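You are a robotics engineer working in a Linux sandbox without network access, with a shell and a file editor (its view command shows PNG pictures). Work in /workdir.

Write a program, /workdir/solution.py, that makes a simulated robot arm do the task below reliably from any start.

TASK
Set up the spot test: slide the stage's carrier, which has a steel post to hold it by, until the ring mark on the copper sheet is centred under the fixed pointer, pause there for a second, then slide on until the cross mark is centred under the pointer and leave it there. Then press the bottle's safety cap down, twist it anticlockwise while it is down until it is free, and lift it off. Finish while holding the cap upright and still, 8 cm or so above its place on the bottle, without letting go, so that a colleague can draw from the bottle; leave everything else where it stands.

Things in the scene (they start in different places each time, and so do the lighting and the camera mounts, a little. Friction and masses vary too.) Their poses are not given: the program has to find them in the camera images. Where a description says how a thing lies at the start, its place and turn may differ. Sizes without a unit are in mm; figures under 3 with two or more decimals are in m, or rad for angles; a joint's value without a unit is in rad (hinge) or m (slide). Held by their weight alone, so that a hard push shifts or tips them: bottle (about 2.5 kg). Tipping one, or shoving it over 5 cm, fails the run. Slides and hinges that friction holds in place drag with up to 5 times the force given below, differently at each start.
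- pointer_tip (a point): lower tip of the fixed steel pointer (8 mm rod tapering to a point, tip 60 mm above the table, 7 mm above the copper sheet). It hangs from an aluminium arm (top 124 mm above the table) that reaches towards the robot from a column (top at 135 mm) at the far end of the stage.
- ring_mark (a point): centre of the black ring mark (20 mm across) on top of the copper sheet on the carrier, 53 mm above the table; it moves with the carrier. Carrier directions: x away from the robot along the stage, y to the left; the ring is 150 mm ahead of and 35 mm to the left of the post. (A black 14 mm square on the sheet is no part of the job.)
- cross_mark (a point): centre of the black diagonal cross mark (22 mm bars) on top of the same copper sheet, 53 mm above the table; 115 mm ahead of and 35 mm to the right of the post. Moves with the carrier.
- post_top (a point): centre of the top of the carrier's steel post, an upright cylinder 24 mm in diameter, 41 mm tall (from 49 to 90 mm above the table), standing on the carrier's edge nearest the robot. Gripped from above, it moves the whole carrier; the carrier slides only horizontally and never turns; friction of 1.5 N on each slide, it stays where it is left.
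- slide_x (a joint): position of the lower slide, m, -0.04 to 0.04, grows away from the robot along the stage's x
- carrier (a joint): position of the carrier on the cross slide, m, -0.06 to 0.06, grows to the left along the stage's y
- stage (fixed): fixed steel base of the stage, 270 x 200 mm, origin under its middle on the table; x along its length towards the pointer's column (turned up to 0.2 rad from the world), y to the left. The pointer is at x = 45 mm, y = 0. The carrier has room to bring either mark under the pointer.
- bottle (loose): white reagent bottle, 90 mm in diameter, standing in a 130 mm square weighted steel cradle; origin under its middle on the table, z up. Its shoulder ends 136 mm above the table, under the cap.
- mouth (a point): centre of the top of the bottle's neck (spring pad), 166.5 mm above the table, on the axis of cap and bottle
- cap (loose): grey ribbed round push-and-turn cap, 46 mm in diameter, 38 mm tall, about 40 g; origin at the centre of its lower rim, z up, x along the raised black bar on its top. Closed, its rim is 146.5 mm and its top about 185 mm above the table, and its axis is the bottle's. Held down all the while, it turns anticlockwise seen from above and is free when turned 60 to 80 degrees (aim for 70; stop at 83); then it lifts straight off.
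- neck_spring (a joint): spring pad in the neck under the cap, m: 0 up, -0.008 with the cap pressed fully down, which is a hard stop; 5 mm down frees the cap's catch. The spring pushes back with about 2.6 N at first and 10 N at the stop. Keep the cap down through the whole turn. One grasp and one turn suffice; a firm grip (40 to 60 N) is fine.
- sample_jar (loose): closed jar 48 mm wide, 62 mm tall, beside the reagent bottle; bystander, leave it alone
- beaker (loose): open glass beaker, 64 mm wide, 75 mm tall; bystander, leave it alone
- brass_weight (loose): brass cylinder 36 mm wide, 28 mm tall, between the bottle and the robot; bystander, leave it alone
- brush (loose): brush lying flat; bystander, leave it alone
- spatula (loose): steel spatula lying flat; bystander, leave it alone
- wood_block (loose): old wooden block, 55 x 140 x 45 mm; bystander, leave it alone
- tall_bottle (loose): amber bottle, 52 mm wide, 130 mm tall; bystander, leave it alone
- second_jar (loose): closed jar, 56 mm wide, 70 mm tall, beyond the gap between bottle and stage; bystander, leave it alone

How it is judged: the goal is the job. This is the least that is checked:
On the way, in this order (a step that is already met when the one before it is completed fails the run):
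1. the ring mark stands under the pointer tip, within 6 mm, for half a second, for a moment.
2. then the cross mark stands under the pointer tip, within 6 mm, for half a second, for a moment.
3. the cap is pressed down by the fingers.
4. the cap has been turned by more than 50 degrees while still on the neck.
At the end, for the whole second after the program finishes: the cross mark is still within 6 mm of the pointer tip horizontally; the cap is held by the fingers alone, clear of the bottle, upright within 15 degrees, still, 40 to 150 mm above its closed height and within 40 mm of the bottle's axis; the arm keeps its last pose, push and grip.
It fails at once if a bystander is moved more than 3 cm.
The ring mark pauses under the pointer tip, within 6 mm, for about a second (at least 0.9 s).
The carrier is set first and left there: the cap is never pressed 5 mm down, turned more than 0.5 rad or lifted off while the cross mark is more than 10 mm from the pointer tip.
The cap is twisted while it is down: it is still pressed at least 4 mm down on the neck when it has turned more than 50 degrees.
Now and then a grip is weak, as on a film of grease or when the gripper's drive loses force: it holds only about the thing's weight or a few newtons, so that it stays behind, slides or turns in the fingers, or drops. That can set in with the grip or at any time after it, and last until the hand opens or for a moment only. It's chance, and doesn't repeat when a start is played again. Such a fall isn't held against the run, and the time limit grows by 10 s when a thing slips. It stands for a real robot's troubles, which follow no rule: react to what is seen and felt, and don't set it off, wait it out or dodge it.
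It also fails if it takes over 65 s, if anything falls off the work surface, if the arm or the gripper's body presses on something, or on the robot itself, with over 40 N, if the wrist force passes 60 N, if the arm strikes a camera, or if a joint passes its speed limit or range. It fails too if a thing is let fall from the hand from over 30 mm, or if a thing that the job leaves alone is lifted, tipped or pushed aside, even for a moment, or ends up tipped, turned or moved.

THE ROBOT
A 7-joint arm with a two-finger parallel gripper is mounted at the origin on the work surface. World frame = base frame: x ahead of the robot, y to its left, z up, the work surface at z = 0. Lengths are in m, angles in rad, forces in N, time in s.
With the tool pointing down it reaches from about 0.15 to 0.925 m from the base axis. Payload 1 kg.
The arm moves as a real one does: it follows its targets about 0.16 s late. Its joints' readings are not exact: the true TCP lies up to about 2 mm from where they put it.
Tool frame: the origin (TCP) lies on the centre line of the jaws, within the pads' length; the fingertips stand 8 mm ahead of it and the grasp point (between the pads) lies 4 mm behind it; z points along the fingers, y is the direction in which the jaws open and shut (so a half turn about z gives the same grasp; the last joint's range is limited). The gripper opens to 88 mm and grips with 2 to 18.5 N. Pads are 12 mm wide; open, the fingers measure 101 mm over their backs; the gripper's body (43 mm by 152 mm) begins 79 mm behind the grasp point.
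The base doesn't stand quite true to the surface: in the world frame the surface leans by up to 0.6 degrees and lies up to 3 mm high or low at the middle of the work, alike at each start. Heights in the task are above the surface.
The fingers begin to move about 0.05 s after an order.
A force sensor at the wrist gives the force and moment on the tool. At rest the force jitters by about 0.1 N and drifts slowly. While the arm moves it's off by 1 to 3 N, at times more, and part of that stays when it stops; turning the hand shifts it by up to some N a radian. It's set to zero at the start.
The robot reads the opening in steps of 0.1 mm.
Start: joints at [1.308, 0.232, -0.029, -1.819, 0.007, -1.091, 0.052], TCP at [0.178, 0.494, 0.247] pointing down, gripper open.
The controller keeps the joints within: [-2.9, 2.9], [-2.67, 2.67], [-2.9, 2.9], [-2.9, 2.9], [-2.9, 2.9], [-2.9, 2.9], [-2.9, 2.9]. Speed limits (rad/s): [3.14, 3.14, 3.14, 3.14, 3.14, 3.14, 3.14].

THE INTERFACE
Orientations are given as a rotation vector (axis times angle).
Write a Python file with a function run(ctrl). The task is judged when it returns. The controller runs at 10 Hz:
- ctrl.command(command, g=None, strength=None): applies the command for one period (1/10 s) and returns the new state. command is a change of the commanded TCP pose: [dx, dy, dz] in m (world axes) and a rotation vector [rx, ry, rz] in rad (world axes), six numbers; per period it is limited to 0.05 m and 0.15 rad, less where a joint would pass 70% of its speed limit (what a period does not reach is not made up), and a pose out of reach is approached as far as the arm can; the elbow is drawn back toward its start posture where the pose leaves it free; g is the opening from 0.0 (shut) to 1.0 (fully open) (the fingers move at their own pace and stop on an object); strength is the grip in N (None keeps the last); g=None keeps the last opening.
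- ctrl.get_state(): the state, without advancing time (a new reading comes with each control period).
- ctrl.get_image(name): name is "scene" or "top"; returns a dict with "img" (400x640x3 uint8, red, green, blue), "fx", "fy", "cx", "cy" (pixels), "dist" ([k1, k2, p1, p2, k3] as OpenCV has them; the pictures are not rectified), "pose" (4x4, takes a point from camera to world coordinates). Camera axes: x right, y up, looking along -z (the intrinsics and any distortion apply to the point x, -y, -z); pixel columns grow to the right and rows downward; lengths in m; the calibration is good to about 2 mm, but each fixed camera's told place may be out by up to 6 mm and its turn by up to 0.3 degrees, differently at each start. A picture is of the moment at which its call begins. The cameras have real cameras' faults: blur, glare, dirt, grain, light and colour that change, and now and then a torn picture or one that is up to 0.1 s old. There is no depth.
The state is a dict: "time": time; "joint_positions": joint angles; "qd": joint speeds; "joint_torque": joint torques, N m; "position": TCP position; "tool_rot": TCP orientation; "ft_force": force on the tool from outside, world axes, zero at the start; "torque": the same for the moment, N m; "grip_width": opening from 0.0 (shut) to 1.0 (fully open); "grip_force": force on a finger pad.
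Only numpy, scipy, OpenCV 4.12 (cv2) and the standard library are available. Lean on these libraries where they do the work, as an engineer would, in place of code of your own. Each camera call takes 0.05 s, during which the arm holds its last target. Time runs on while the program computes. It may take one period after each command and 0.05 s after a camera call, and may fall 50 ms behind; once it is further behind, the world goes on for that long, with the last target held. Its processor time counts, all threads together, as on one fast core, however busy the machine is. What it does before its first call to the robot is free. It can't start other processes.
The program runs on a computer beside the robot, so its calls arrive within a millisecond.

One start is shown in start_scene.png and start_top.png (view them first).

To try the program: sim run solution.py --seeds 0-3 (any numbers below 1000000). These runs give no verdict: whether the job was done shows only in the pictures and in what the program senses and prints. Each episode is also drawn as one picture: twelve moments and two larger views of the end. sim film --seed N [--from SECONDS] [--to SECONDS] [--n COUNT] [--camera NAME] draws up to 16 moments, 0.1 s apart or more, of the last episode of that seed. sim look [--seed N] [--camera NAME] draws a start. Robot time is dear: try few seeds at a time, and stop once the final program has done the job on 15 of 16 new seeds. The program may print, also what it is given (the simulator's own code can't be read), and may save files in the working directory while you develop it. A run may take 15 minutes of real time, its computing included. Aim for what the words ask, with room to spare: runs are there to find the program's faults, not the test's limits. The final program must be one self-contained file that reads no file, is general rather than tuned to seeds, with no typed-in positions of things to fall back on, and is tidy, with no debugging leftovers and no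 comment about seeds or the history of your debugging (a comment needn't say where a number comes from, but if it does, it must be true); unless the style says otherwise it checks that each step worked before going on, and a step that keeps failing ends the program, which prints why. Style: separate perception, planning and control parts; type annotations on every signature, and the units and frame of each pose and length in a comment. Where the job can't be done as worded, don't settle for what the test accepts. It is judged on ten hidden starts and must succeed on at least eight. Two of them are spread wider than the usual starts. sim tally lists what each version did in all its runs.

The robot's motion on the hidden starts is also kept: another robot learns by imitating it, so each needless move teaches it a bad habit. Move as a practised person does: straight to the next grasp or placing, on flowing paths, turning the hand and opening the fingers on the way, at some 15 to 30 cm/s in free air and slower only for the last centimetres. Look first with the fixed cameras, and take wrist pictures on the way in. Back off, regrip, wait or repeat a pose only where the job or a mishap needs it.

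View /workdir/start_scene.png

View /workdir/start_top.png

```bash
cd /workdir; ls -la; sim --help; sim run --help; sim look --help; sim film --help; python3 -V; nproc
```

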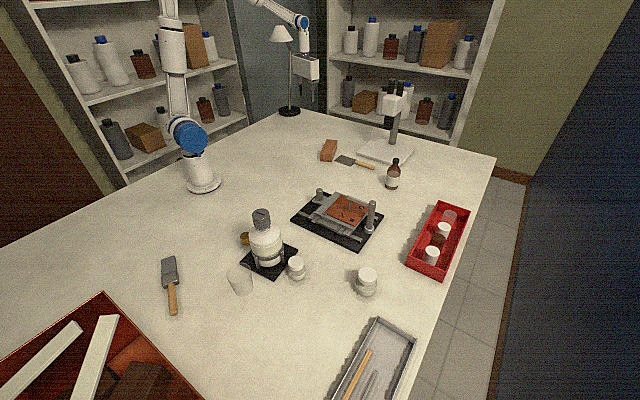

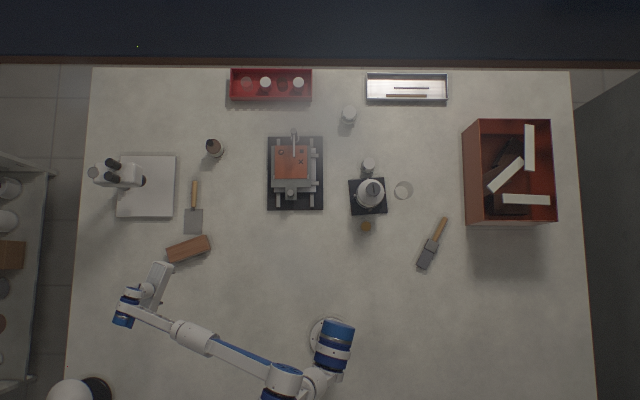

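```text
total 904
drwxr-xr-x  3 agent agent   4096 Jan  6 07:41 .
drwxr-xr-x 23 root  root    4096 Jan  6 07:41 ..
drwxr-xr-x  2 agent agent   4096 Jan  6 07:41 pics
-rw-r--r--  1 agent agent 597642 Jan  1  1970 start_scene.png
-rw-r--r--  1 agent agent 311430 Jan  1  1970 start_top.png
usage: sim [-h] {run,look,film,tally} ...

positional arguments:
  {run,look,film,tally}

options:
  -h, --help            show this help message and exit
usage: sim run [-h] [--seeds SEEDS] [--film] program

positional arguments:
  program

options:
  -h, --help     show this help message and exit
  --seeds SEEDS
  --film
usage: sim look [-h] [--seed SEED] [--camera CAMERA]

options:
  -h, --help       show this help message and exit
  --seed SEED
  --camera CAMERA
usage: sim film [-h] [--seed SEED] [--from START] [--to STOP] [--n N]
                [--camera CAMERA]

options:
  -h, --help       show this help message and exit
  --seed SEED
  --from START
  --to STOP
  --n N
  --camera CAMERA
Python 3.13.15
4
```

```bash
cd /workdir; mkdir -p dev data; cat > dev/probe.py <<'E'
import numpy as np, pickle, os, time
def run(ctrl):
    s=ctrl.get_state(); print(s)
    out={'state':s,'scene':[],'top':[]}
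    for i in range(4):
        for n in('scene','top'):
            out[n].append(ctrl.get_image(n))
    for n in('scene','top'):
        print(n,{k:v for k,v in out[n][0].items() if k!='img'})
    print(ctrl.get_state()['time'], os.getcwd(), [a for a in dir(ctrl) if not a.startswith('_')])
    k=len([f for f in os.listdir('/workdir/data') if f.startswith('p')])
    pickle.dump(out,open(f'/workdir/data/p{k}.pkl','wb'))
E
sim run dev/probe.py --seeds 0; ls data pics; sim tally
```

```bash
cd /workdir; sim look --seed 1; sim look --seed 2 --camera top; ls -la pics
```

```text
seed 0: ran (1.7 s)
  peaks (forces smoothed over 0.04 s; joint_speed as a share of its limit): {'wrist_N': 0.01, 'joint_speed': 0.0}
  printed:
    {'time': 0.0, 'joint_positions': array([ 1.30849426,  0.23150677, -0.02863381, -1.82031692,  0.00759022,
           -1.09101221,  0.05210284]), 'qd': array([-6.58087663e-04, -4.89691695e-04, -2.77734877e-04, -6.25917037e-04,
            4.79496602e-04,  1.43748305e-03, -4.46738882e-06]), 'joint_torque': array([  0.02283511, -13.21769458,  -0.33160163,   5.84105102,
            -0.22161249,   0.02581449,   0.02067045]), 'position': array([0.17772242, 0.49347226, 0.24612276]), 'tool_rot': array([ 2.57001126e+00,  1.80582874e+00, -1.56503390e-03]), 'ft_force': array([0., 0., 0.]), 'torque': array([-0.00352302, -0.00227882, -0.00529918]), 'grip_force': 0.0, 'grip_width': 1.0005447117566952}
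    scene {'fx': 273.29629629629625, 'fy': 273.29629629629625, 'cx': 319.5, 'cy': 199.5, 'dist': array([-0.0058,  0.0002,  0.    ,  0.    ,  0.    ]), 'pose': array([[ 0.78985042, -0.40818307,  0.45773671,  0.93304929],
           [ 0.61328647,  0.52080413, -0.59383732, -0.4606663 ],
           [ 0.00400317,  0.74976639,  0.66169051,  0.68032192],
           [ 0.        ,  0.        ,  0.        ,  1.        ]])}
    top {'fx': 489.59, 'fy': 489.59, 'cx': 316.41, 'cy': 177.19, 'dist': array([0., 0., 0., 0., 0.]), 'pose': array([[-7.29741393e-03,  9.81646098e-01, -1.90571999e-01,
             2.36354013e-01],
           [-9.99972346e-01, -6.89049965e-03,  2.79778794e-03,
             4.07427882e-02],
           [ 1.43330132e-03,  1.90587145e-01,  9.81669234e-01,
             1.73945701e+00],
           [ 0.00000000e+00,  0.00000000e+00,  0.00000000e+00,
             1.00000000e+00]])}
    0.4 /workdir ['MotionError', 'command', 'get_image', 'get_state']
1 run
data:
p0.pkl

pics:
version 1, dev/probe.py: 1 runs, on seeds 0; peak wrist force 0 N, highest fall 0 mm, largest shift of a thing to be left alone 0 mm
The program as it stands hasn't run.
```

```text
picture: /workdir/pics/look_1.png
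picture: /workdir/pics/look_2.png
total 788
drwxr-xr-x 2 agent agent   4096 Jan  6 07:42 .
drwxr-xr-x 5 agent agent   4096 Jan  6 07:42 ..
-rw-r--r-- 1 agent agent 352511 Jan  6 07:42 look_1.png
-rw-r--r-- 1 agent agent 440094 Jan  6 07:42 look_2.png
```

```bash
cd /workdir; sim run dev/probe.py --seeds 1-11 | grep -v '^    ' ; cat > dev/view.py <<'E'
import pickle,sys,cv2,numpy as np
def proj(c,P):
    T=c['pose'];p=(np.atleast_2d(P)-T[:3,3])@T[:3,:3]
    return np.c_[c['fx']*p[:,0]/-p[:,2]+c['cx'],c['fy']*-p[:,1]/-p[:,2]+c['cy']]
for n in('scene','top'):
  tiles=[]
  for k in range(12):
    d=pickle.load(open(f'data/p{k}.pkl','rb'));c=d[n][0]
    u,v=proj(c,[.52,0.02,.05])[0].astype(int)
    im=c['img'][v-70:v+70,u-100:u+100,::-1]
    tiles.append(cv2.resize(im,None,fx=3,fy=3,interpolation=cv2.INTER_CUBIC))
    print(n,k,c['pose'][:3,3].round(3),c['fx'],c['dist'])
  cv2.imwrite(f'pics/{n}_all.png',np.vstack([np.hstack(tiles[i:i+3]) for i in range(0,12,3)]))
E
python3 dev/view.py
```

View /workdir/pics/scene_all.png

View /workdir/pics/top_all.png

```text
seed 1: ran (1.7 s)
  peaks (forces smoothed over 0.04 s; joint_speed as a share of its limit): {'wrist_N': 0.01, 'joint_speed': 0.0}
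  printed:
seed 2: ran (1.7 s)
  peaks (forces smoothed over 0.04 s; joint_speed as a share of its limit): {'wrist_N': 0.01, 'joint_speed': 0.0}
  printed:
seed 3: ran (1.7 s)
  peaks (forces smoothed over 0.04 s; joint_speed as a share of its limit): {'wrist_N': 0.01, 'joint_speed': 0.0}
  printed:
seed 4: ran (1.7 s)
  peaks (forces smoothed over 0.04 s; joint_speed as a share of its limit): {'wrist_N': 0.01, 'joint_speed': 0.0}
  printed:
seed 5: ran (1.7 s)
  peaks (forces smoothed over 0.04 s; joint_speed as a share of its limit): {'wrist_N': 0.01, 'joint_speed': 0.0}
  printed:
seed 6: ran (1.7 s)
  peaks (forces smoothed over 0.04 s; joint_speed as a share of its limit): {'wrist_N': 0.01, 'joint_speed': 0.0}
  printed:
seed 7: ran (1.7 s)
  peaks (forces smoothed over 0.04 s; joint_speed as a share of its limit): {'wrist_N': 0.01, 'joint_speed': 0.0}
  printed:
seed 8: ran (1.7 s)
  peaks (forces smoothed over 0.04 s; joint_speed as a share of its limit): {'wrist_N': 0.01, 'joint_speed': 0.0}
  printed:
seed 9: ran (1.7 s)
  peaks (forces smoothed over 0.04 s; joint_speed as a share of its limit): {'wrist_N': 0.01, 'joint_speed': 0.0}
  printed:
seed 10: ran (1.7 s)
  peaks (forces smoothed over 0.04 s; joint_speed as a share of its limit): {'wrist_N': 0.01, 'joint_speed': 0.0}
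  printed:
seed 11: ran (1.7 s)
  peaks (forces smoothed over 0.04 s; joint_speed as a share of its limit): {'wrist_N': 0.01, 'joint_speed': 0.0}
  printed:
11 run
scene 0 [ 0.933 -0.461  0.68 ] 273.29629629629625 [-0.0058  0.0002  0.      0.      0.    ]
scene 1 [ 0.952 -0.455  0.666] 273.29629629629625 [-0.0058  0.0002  0.      0.      0.    ]
scene 2 [ 0.936 -0.482  0.642] 273.29629629629625 [-0.0058  0.0002  0.      0.      0.    ]
scene 3 [ 0.952 -0.47   0.667] 273.29629629629625 [-0.0058  0.0002  0.      0.      0.    ]
scene 4 [ 0.949 -0.445  0.667] 273.29629629629625 [-0.0058  0.0002  0.      0.      0.    ]
scene 5 [ 0.939 -0.473  0.666] 273.29629629629625 [-0.0058  0.0002  0.      0.      0.    ]
scene 6 [ 0.927 -0.478  0.641] 273.29629629629625 [-0.0058  0.0002  0.      0.      0.    ]
scene 7 [ 0.967 -0.461  0.641] 273.29629629629625 [-0.0058  0.0002  0.      0.      0.    ]
scene 8 [ 0.935 -0.466  0.673] 273.29629629629625 [-0.0058  0.0002  0.      0.      0.    ]
scene 9 [ 0.941 -0.454  0.653] 273.29629629629625 [-0.0058  0.0002  0.      0.      0.    ]
scene 10 [ 0.936 -0.456  0.664] 273.29629629629625 [-0.0058  0.0002  0.      0.      0.    ]
scene 11 [ 0.928 -0.444  0.665] 273.29629629629625 [-0.0058  0.0002  0.      0.      0.    ]
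top 0 [0.236 0.041 1.739] 489.59 [0. 0. 0. 0. 0.]
top 1 [0.23  0.068 1.766] 489.59 [0. 0. 0. 0. 0.]
top 2 [0.219 0.051 1.76 ] 489.59 [0. 0. 0. 0. 0.]
top 3 [0.243 0.051 1.767] 489.59 [0. 0. 0. 0. 0.]
top 4 [0.22  0.038 1.764] 489.59 [0. 0. 0. 0. 0.]
top 5 [0.229 0.063 1.752] 489.59 [0. 0. 0. 0. 0.]
top 6 [0.216 0.042 1.744] 489.59 [0. 0. 0. 0. 0.]
top 7 [0.251 0.06  1.756] 489.59 [0. 0. 0. 0. 0.]
top 8 [0.256 0.037 1.754] 489.59 [0. 0. 0. 0. 0.]
top 9 [0.229 0.051 1.765] 489.59 [0. 0. 0. 0. 0.]
top 10 [0.256 0.042 1.771] 489.59 [0. 0. 0. 0. 0.]
top 11 [0.226 0.043 1.771] 489.59 [0. 0. 0. 0. 0.]
```

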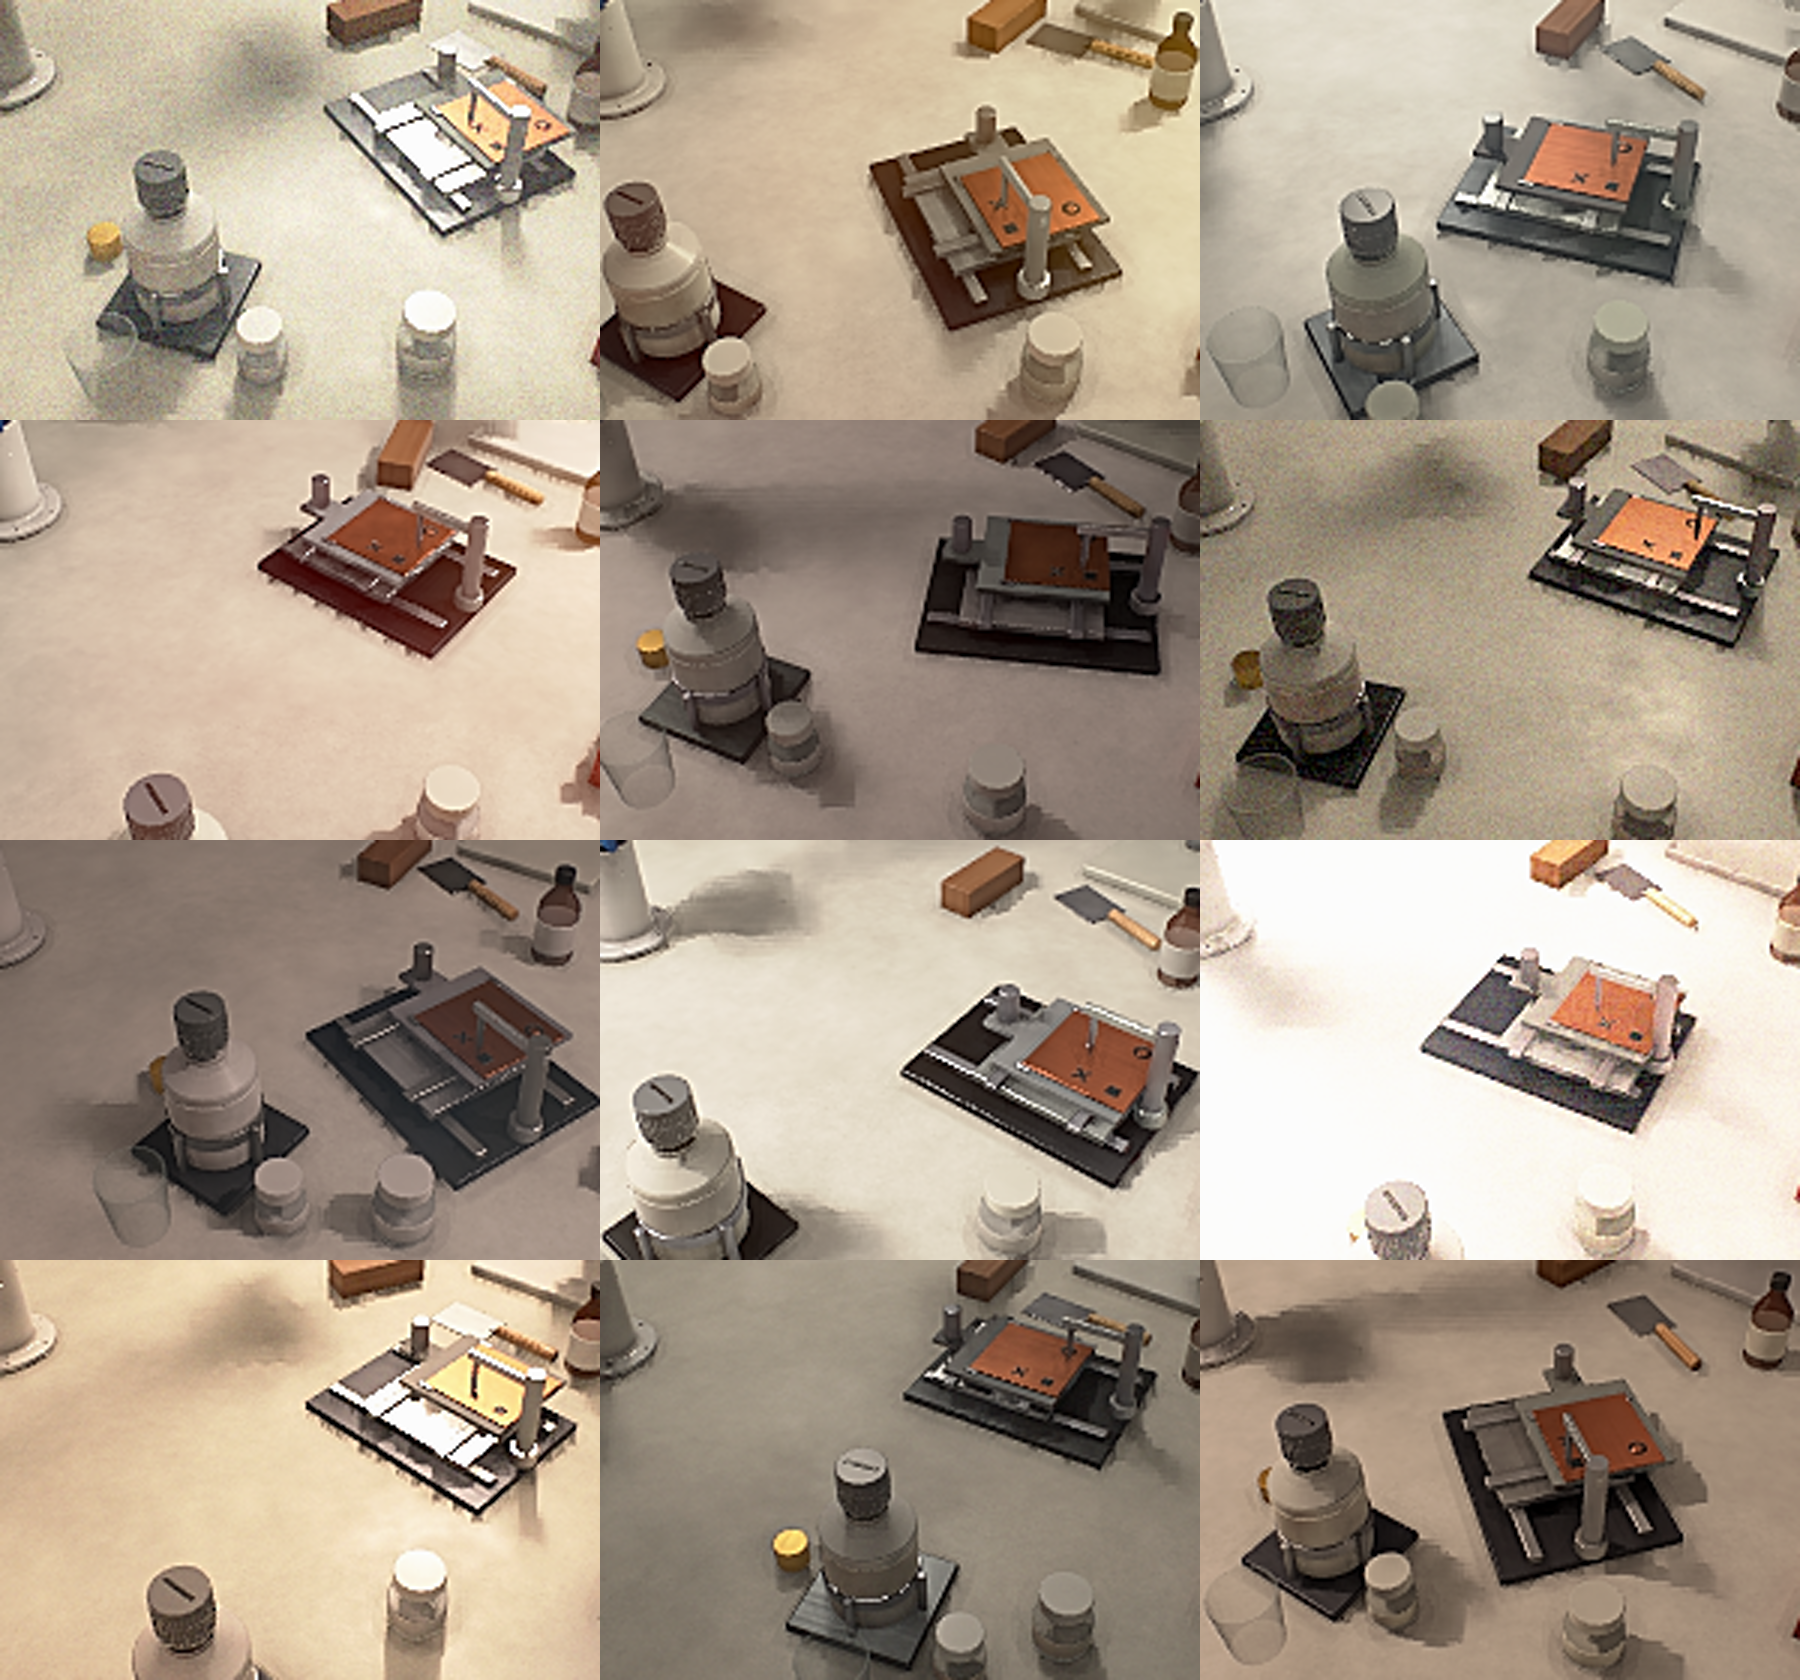

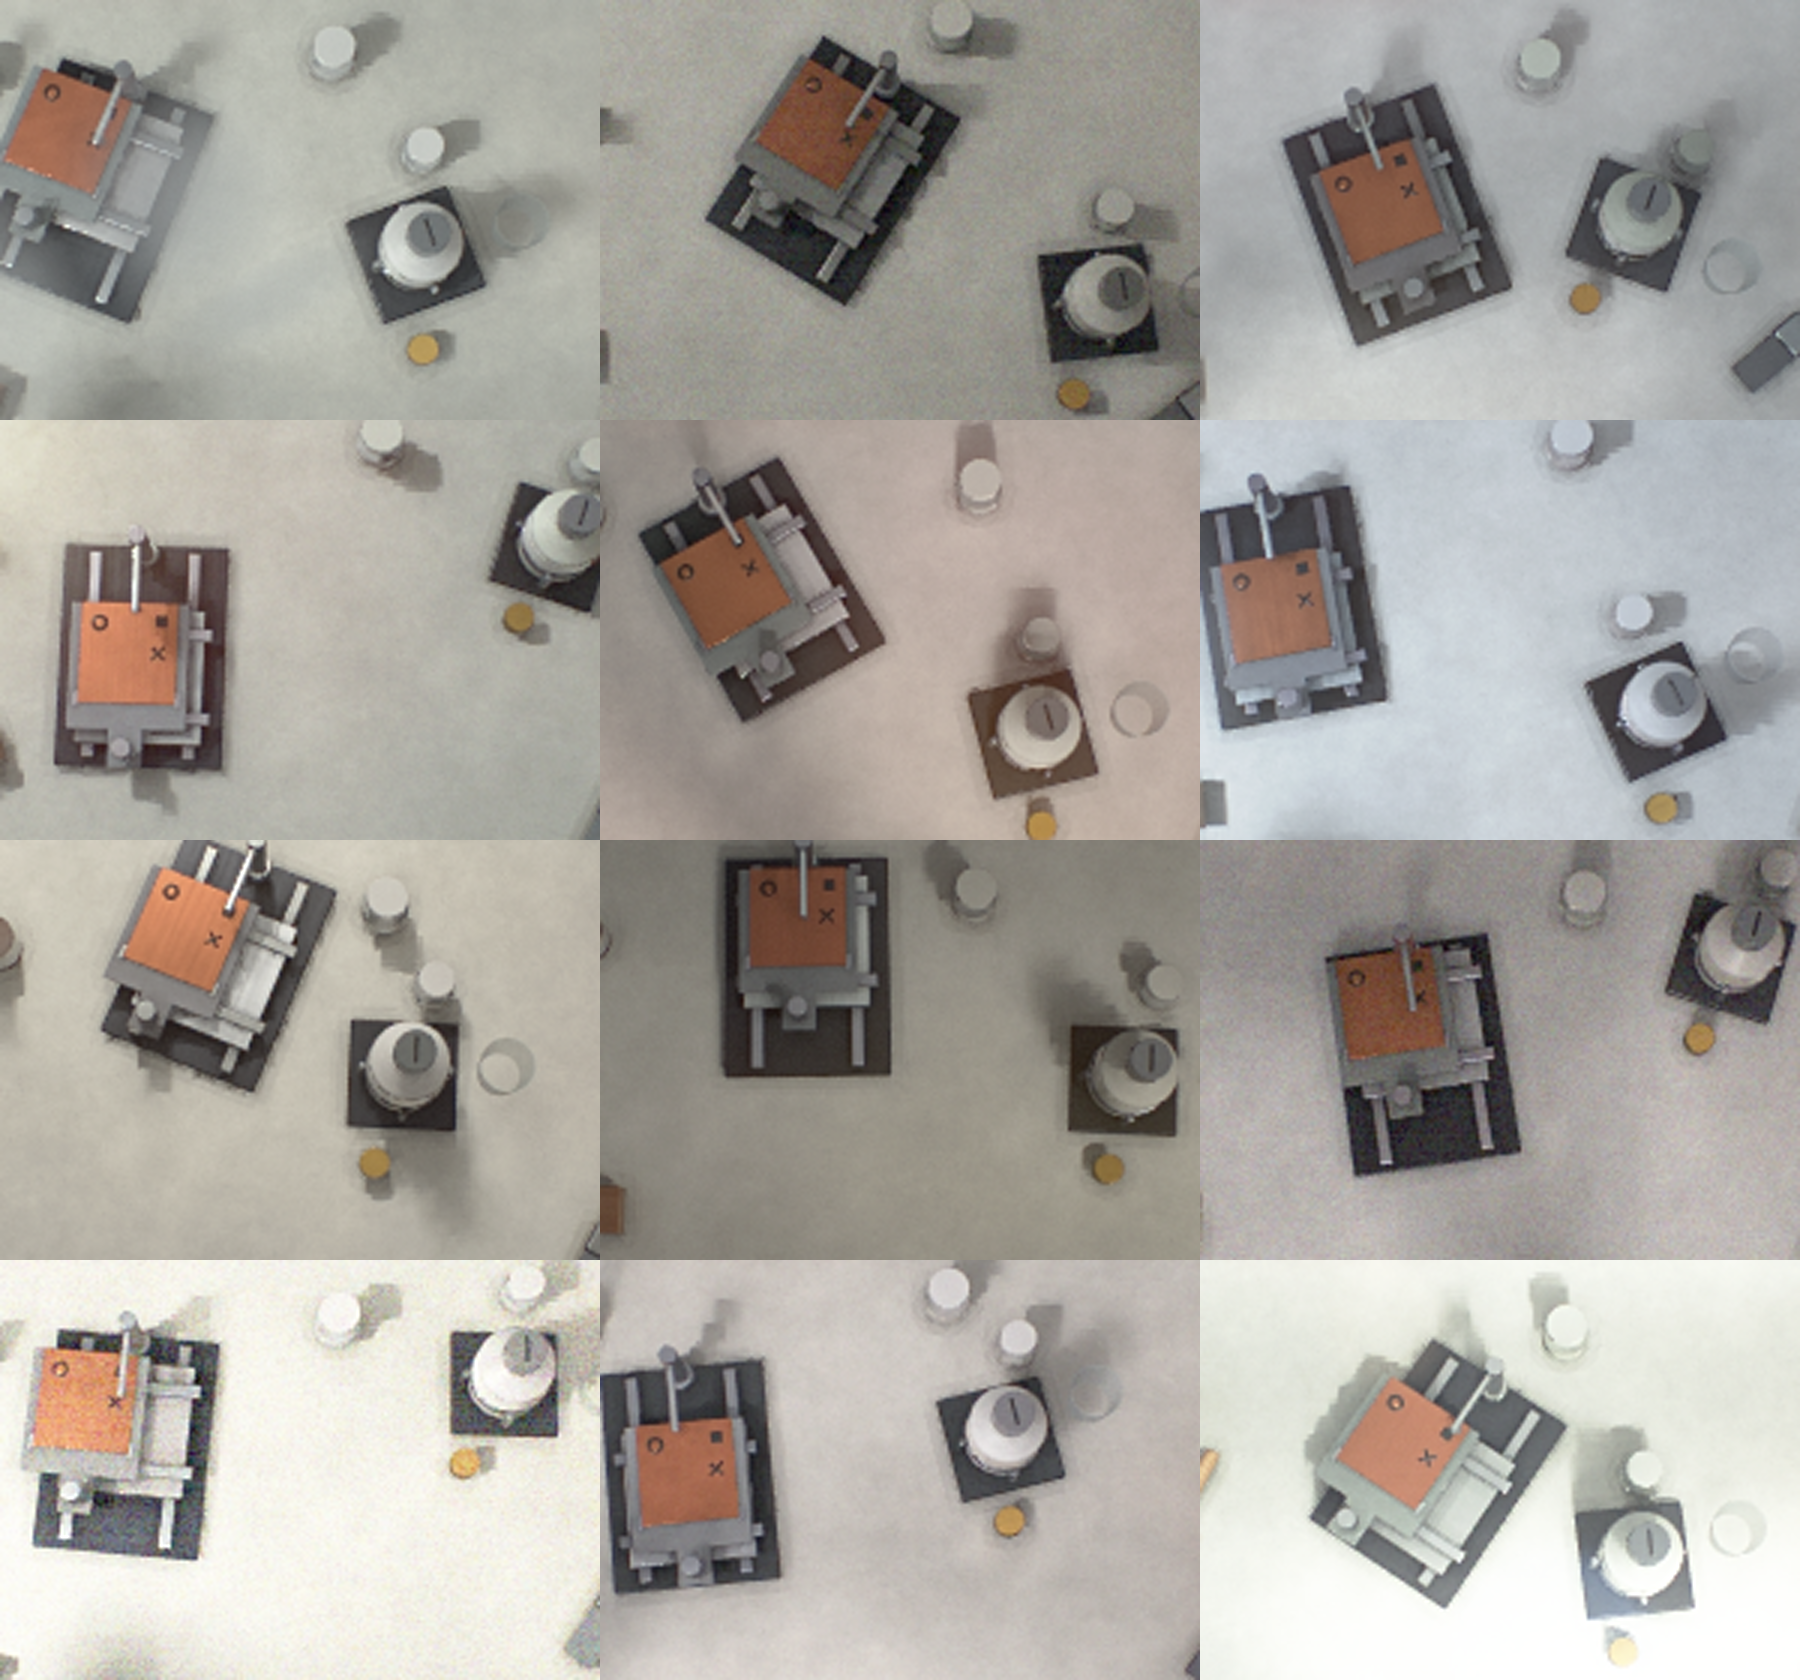

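```bash
cd /workdir; cat > dev/util.py <<'E'
import pickle,sys,cv2,numpy as np
def proj(c,P):
    T=c['pose'];p=(np.atleast_2d(P)-T[:3,3])@T[:3,:3]
    x=p[:,0]/-p[:,2];y=-p[:,1]/-p[:,2];r=x*x+y*y;k=1+c['dist'][0]*r+c['dist'][1]*r*r
    return np.c_[c['fx']*x*k+c['cx'],c['fy']*y*k+c['cy']]
def load(k): return pickle.load(open(f'/workdir/data/p{k}.pkl','rb'))
def avg(d,n):
    c=dict(d[n][0]);c['img']=np.mean([x['img'] for x in d[n]],0).astype(np.uint8);return c
def crop(c,P,w,h,s,gain=True):
    u,v=proj(c,P)[0].astype(int)
    im=cv2.copyMakeBorder(c['img'],200,200,200,200,0)[v+200-h:v+200+h,u+200-w:u+200+w,::-1].astype(float)
    if gain: im=im*235/np.percentile(im,99)
    return cv2.resize(np.clip(im,0,255).astype(np.uint8),None,fx=s,fy=s,interpolation=cv2.INTER_CUBIC)
E
cat > dev/v2.py <<'E'
from util import *
rows=[]
for k in(2,7,4):
    d=load(k)
    rows.append(np.hstack([crop(avg(d,n),P,40,40,6) for n in('scene','top') for P in([0,0,0.04],[.178,.494,.31])]))
cv2.imwrite('pics/a.png',np.vstack(rows))
cv2.imwrite('pics/b.png',np.vstack([crop(avg(load(k),'scene'),[.55,.03,.05],90,55,9) for k in (2,7)]))
for k in (0,1):
  d=load(k)
  for n in ('scene','top'):
    print(n,[np.abs(x['pose']-d[n][0]['pose']).max() for x in d[n]],[x['img'].mean().round(1) for x in d[n]])
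E
python3 dev/v2.py
```

View /workdir/pics/a.png

View /workdir/pics/b.png

```text
scene [np.float64(0.0), np.float64(0.0), np.float64(0.0), np.float64(0.0)] [np.float64(113.9), np.float64(95.7), np.float64(111.6), np.float64(115.0)]
top [np.float64(0.0), np.float64(0.0), np.float64(0.0), np.float64(0.0)] [np.float64(141.9), np.float64(141.9), np.float64(141.9), np.float64(141.9)]
scene [np.float64(0.0), np.float64(0.0), np.float64(0.0), np.float64(0.0)] [np.float64(103.4), np.float64(103.3), np.float64(77.8), np.float64(102.2)]
top [np.float64(0.0), np.float64(0.0), np.float64(0.0), np.float64(0.0)] [np.float64(109.6), np.float64(109.7), np.float64(109.8), np.float64(109.6)]
```

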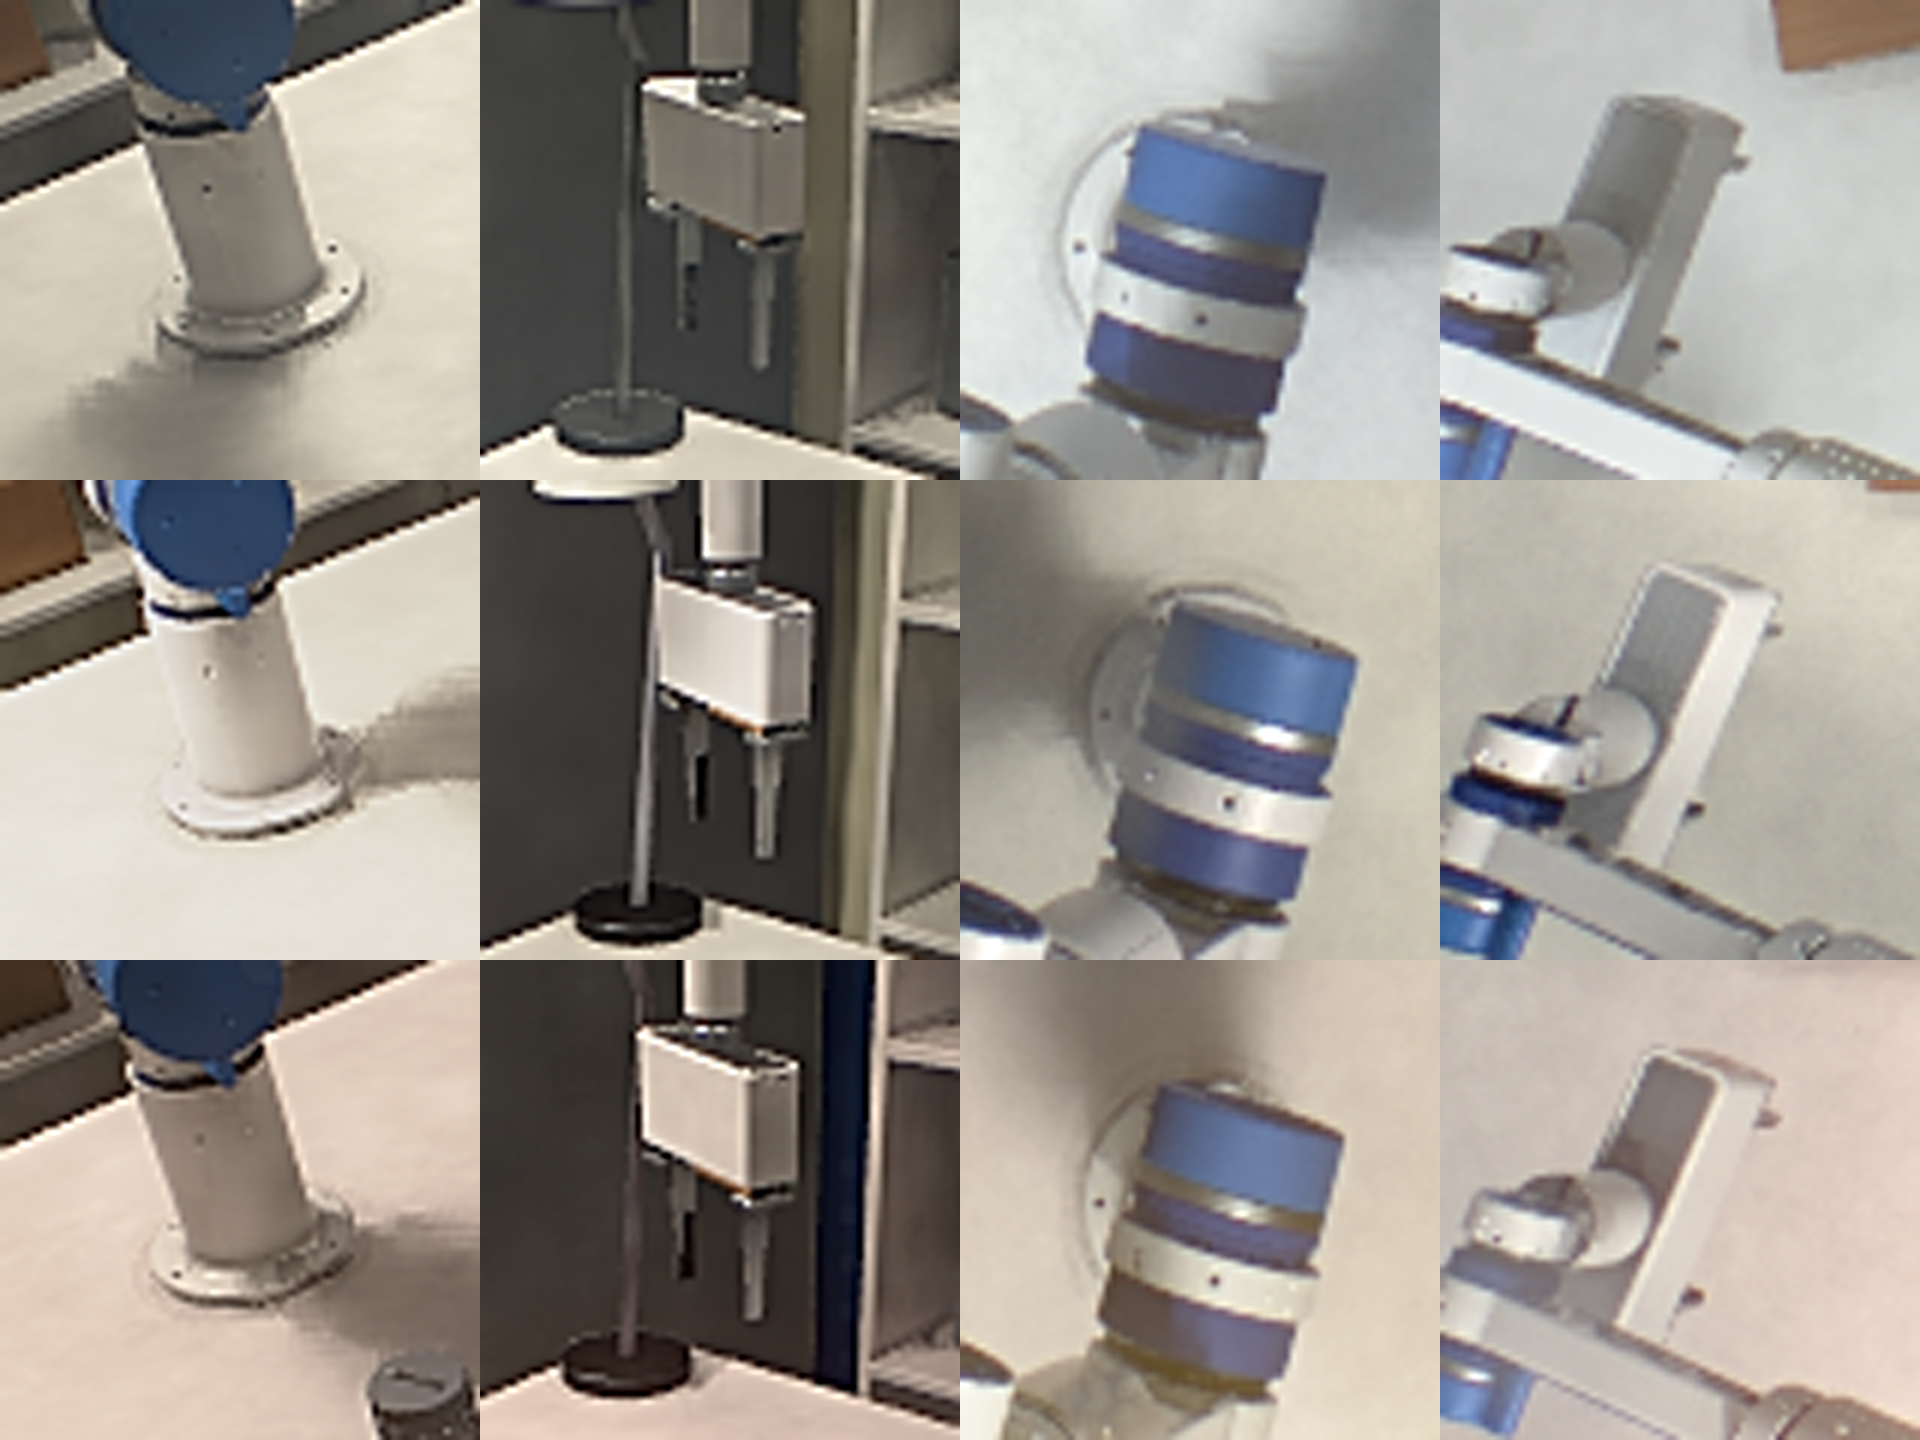

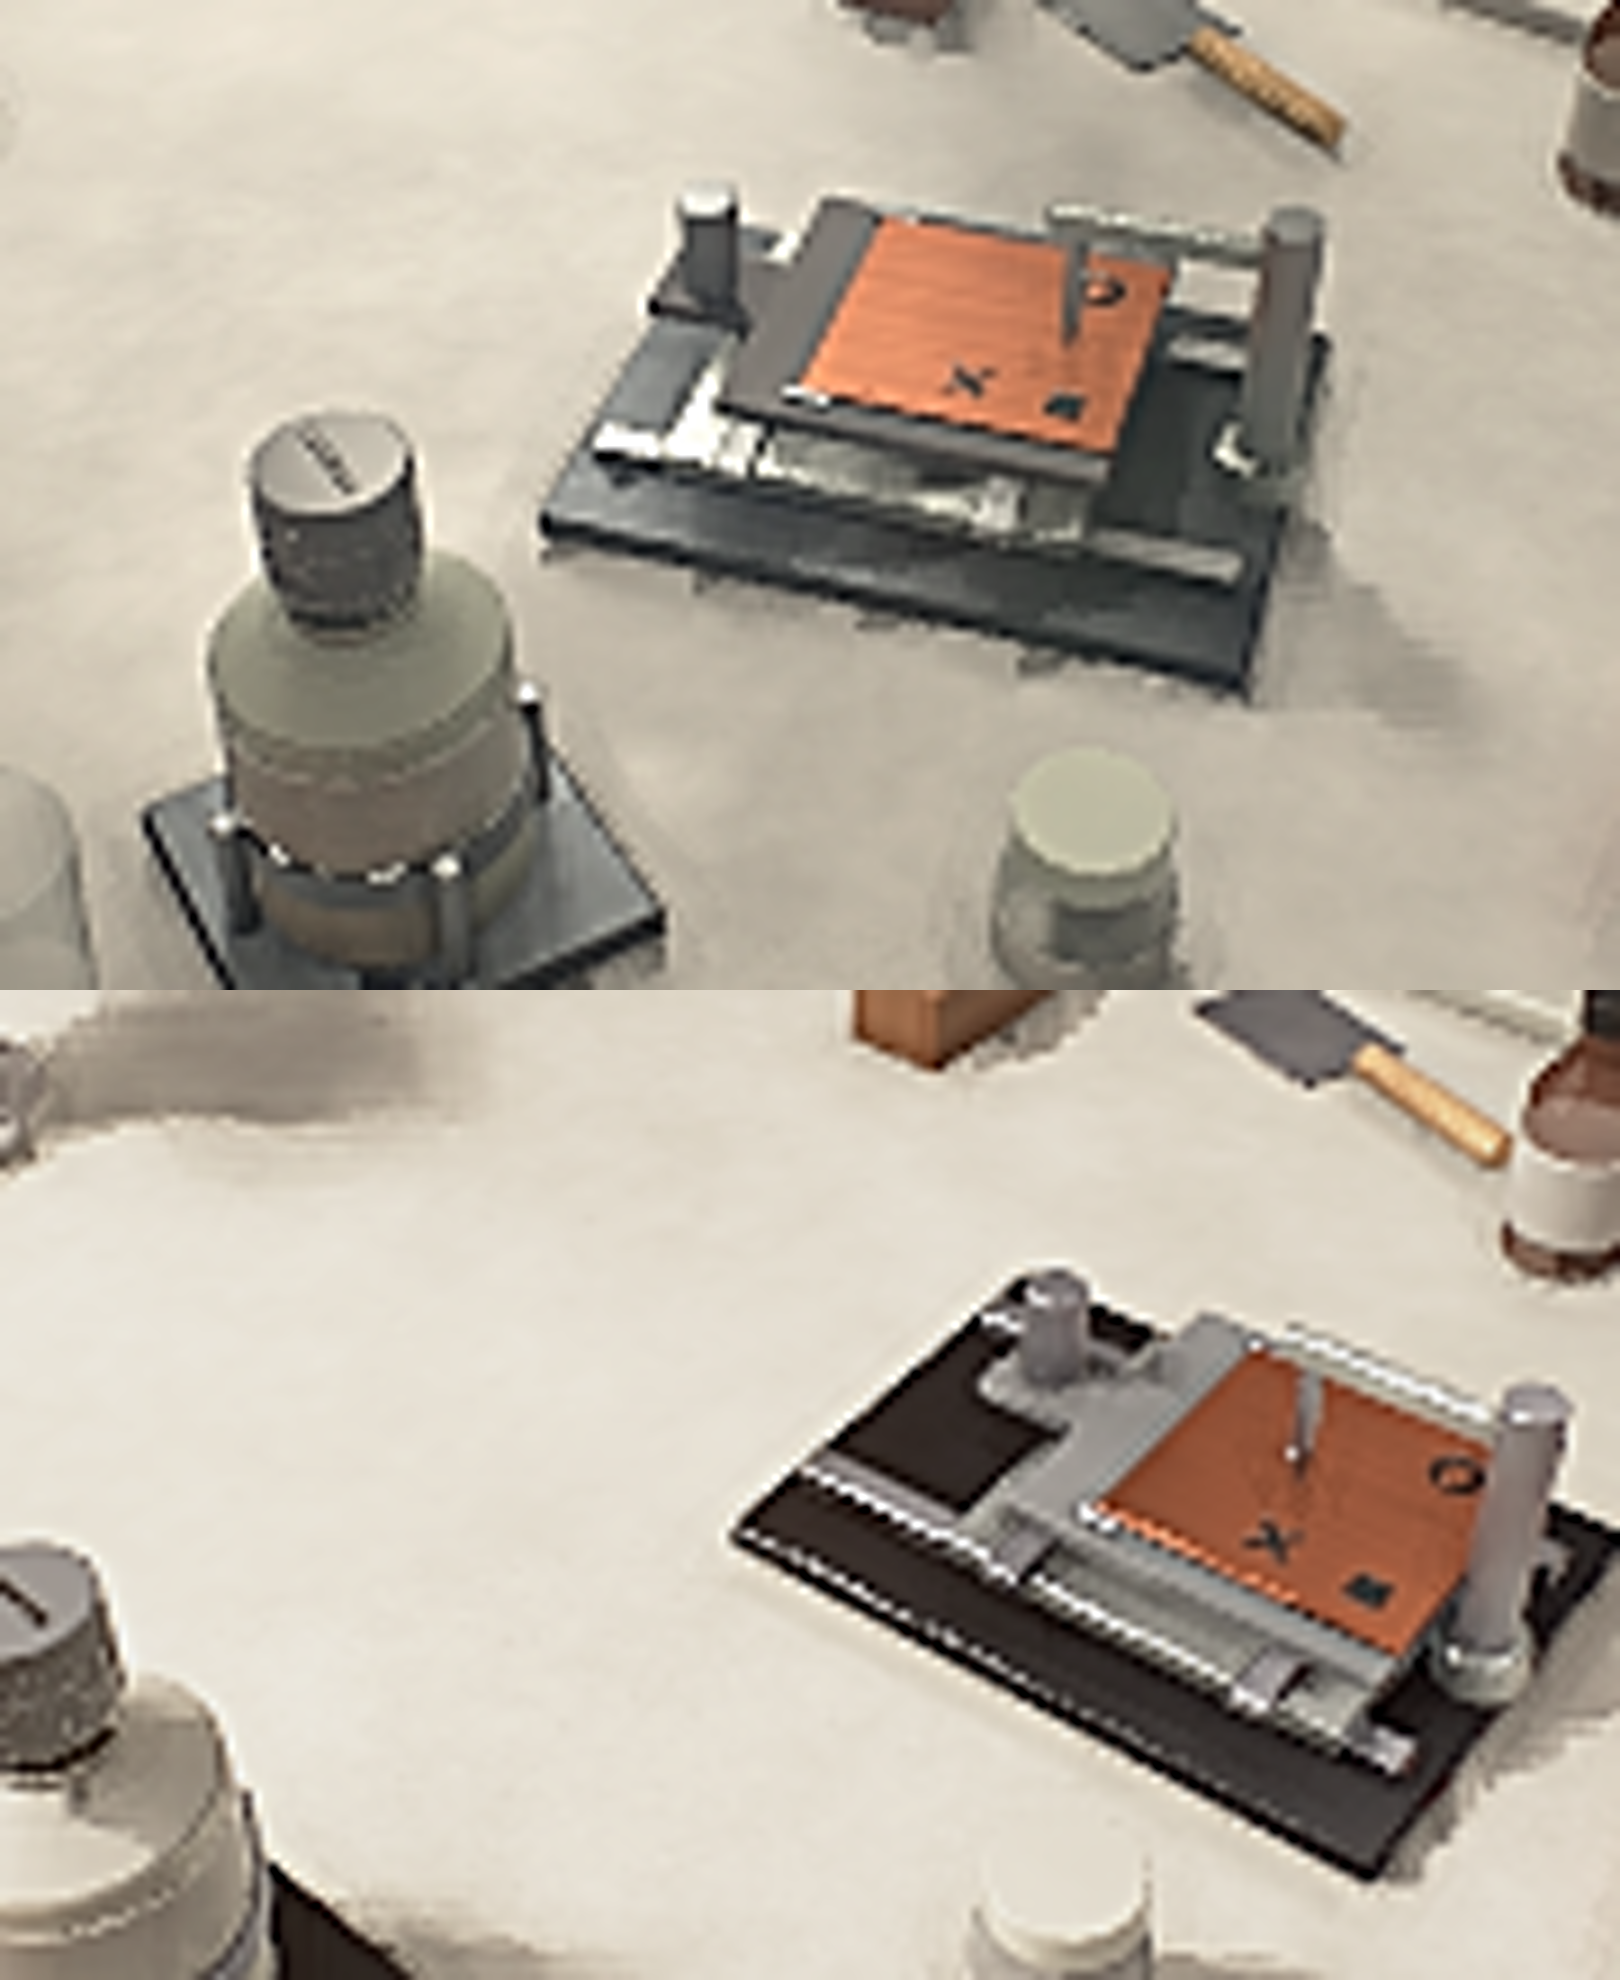

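```bash
cd /workdir; cat > dev/v3.py <<'E'
from util import *
def rect(c,o,yaw,z,w,h,res):
    a,b=np.meshgrid(np.arange(-w,w,res),np.arange(h,-h,-res))
    cs,sn=np.cos(yaw),np.sin(yaw)
    P=np.c_[(o[0]+cs*a-sn*b).ravel(),(o[1]+sn*a+cs*b).ravel(),np.full(a.size,z)]
    uv=proj(c,P).reshape(*a.shape,2).astype(np.float32)
    return cv2.remap(c['img'],uv[...,0],uv[...,1],cv2.INTER_CUBIC)
acc=[];ts=[]
for k in range(12):
    d=load(k);c=avg(d,'top')
    r=rect(c,(.55,.15),0,.053,.25,.25,.001).astype(float)
    ch=(r[...,0]-r[...,2])/(r.sum(2)+30);ch-=np.median(ch)
    m=(ch>0.5*np.percentile(ch,97)).astype(np.uint8)
    m=cv2.morphologyEx(m,cv2.MORPH_CLOSE,np.ones((15,15)))
    cs=cv2.findContours(m,0,1)[0];cn=max(cs,key=cv2.contourArea)
    (u,v),(w,h),a=cv2.minAreaRect(cn);a=(-a+45)%90-45
    o=(.3+u*.001,.4-v*.001);print(k,np.round(o,3),round(w),round(h),round(a,1))
    r=rect(c,o,np.radians(a),.053,.2,.16,.0005).astype(float);r*=200/np.median(r[:30],axis=(0,1));acc.append(r)
def grid(im):
    im=np.clip(im,0,255).astype(np.uint8)[...,::-1].copy()
    for x in range(0,800,20):
        for y in range(0,640,20): cv2.circle(im,(x,y),2 if (x-400)%100==0 and (y-320)%100==0 else 0,(255,0,0),-1)
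    return im
cv2.imwrite('pics/a.png',np.vstack([np.hstack([grid(np.mean(acc,0)),grid(acc[3])]),np.hstack([grid(acc[7]),grid(acc[10])])]))
E
python3 dev/v3.py
```

View /workdir/pics/a.png

```text
0 [0.621 0.294] 123 113 -22.1
1 [0.625 0.118] 124 115 -30.5
2 [0.537 0.162] 115 122 19.7
3 [0.511 0.222] 156 123 0.0
4 [0.578 0.231] 114 123 30.6
5 [0.557 0.287] 113 121 9.7
6 [0.665 0.162] 123 116 -20.7
7 [0.681 0.148] 114 124 2.2
8 [0.583 0.155] 115 132 9.9
9 [0.617 0.275] 124 116 -6.5
10 [0.517 0.274] 115 123 6.7
11 [0.558 0.136] 122 115 -34.0
```

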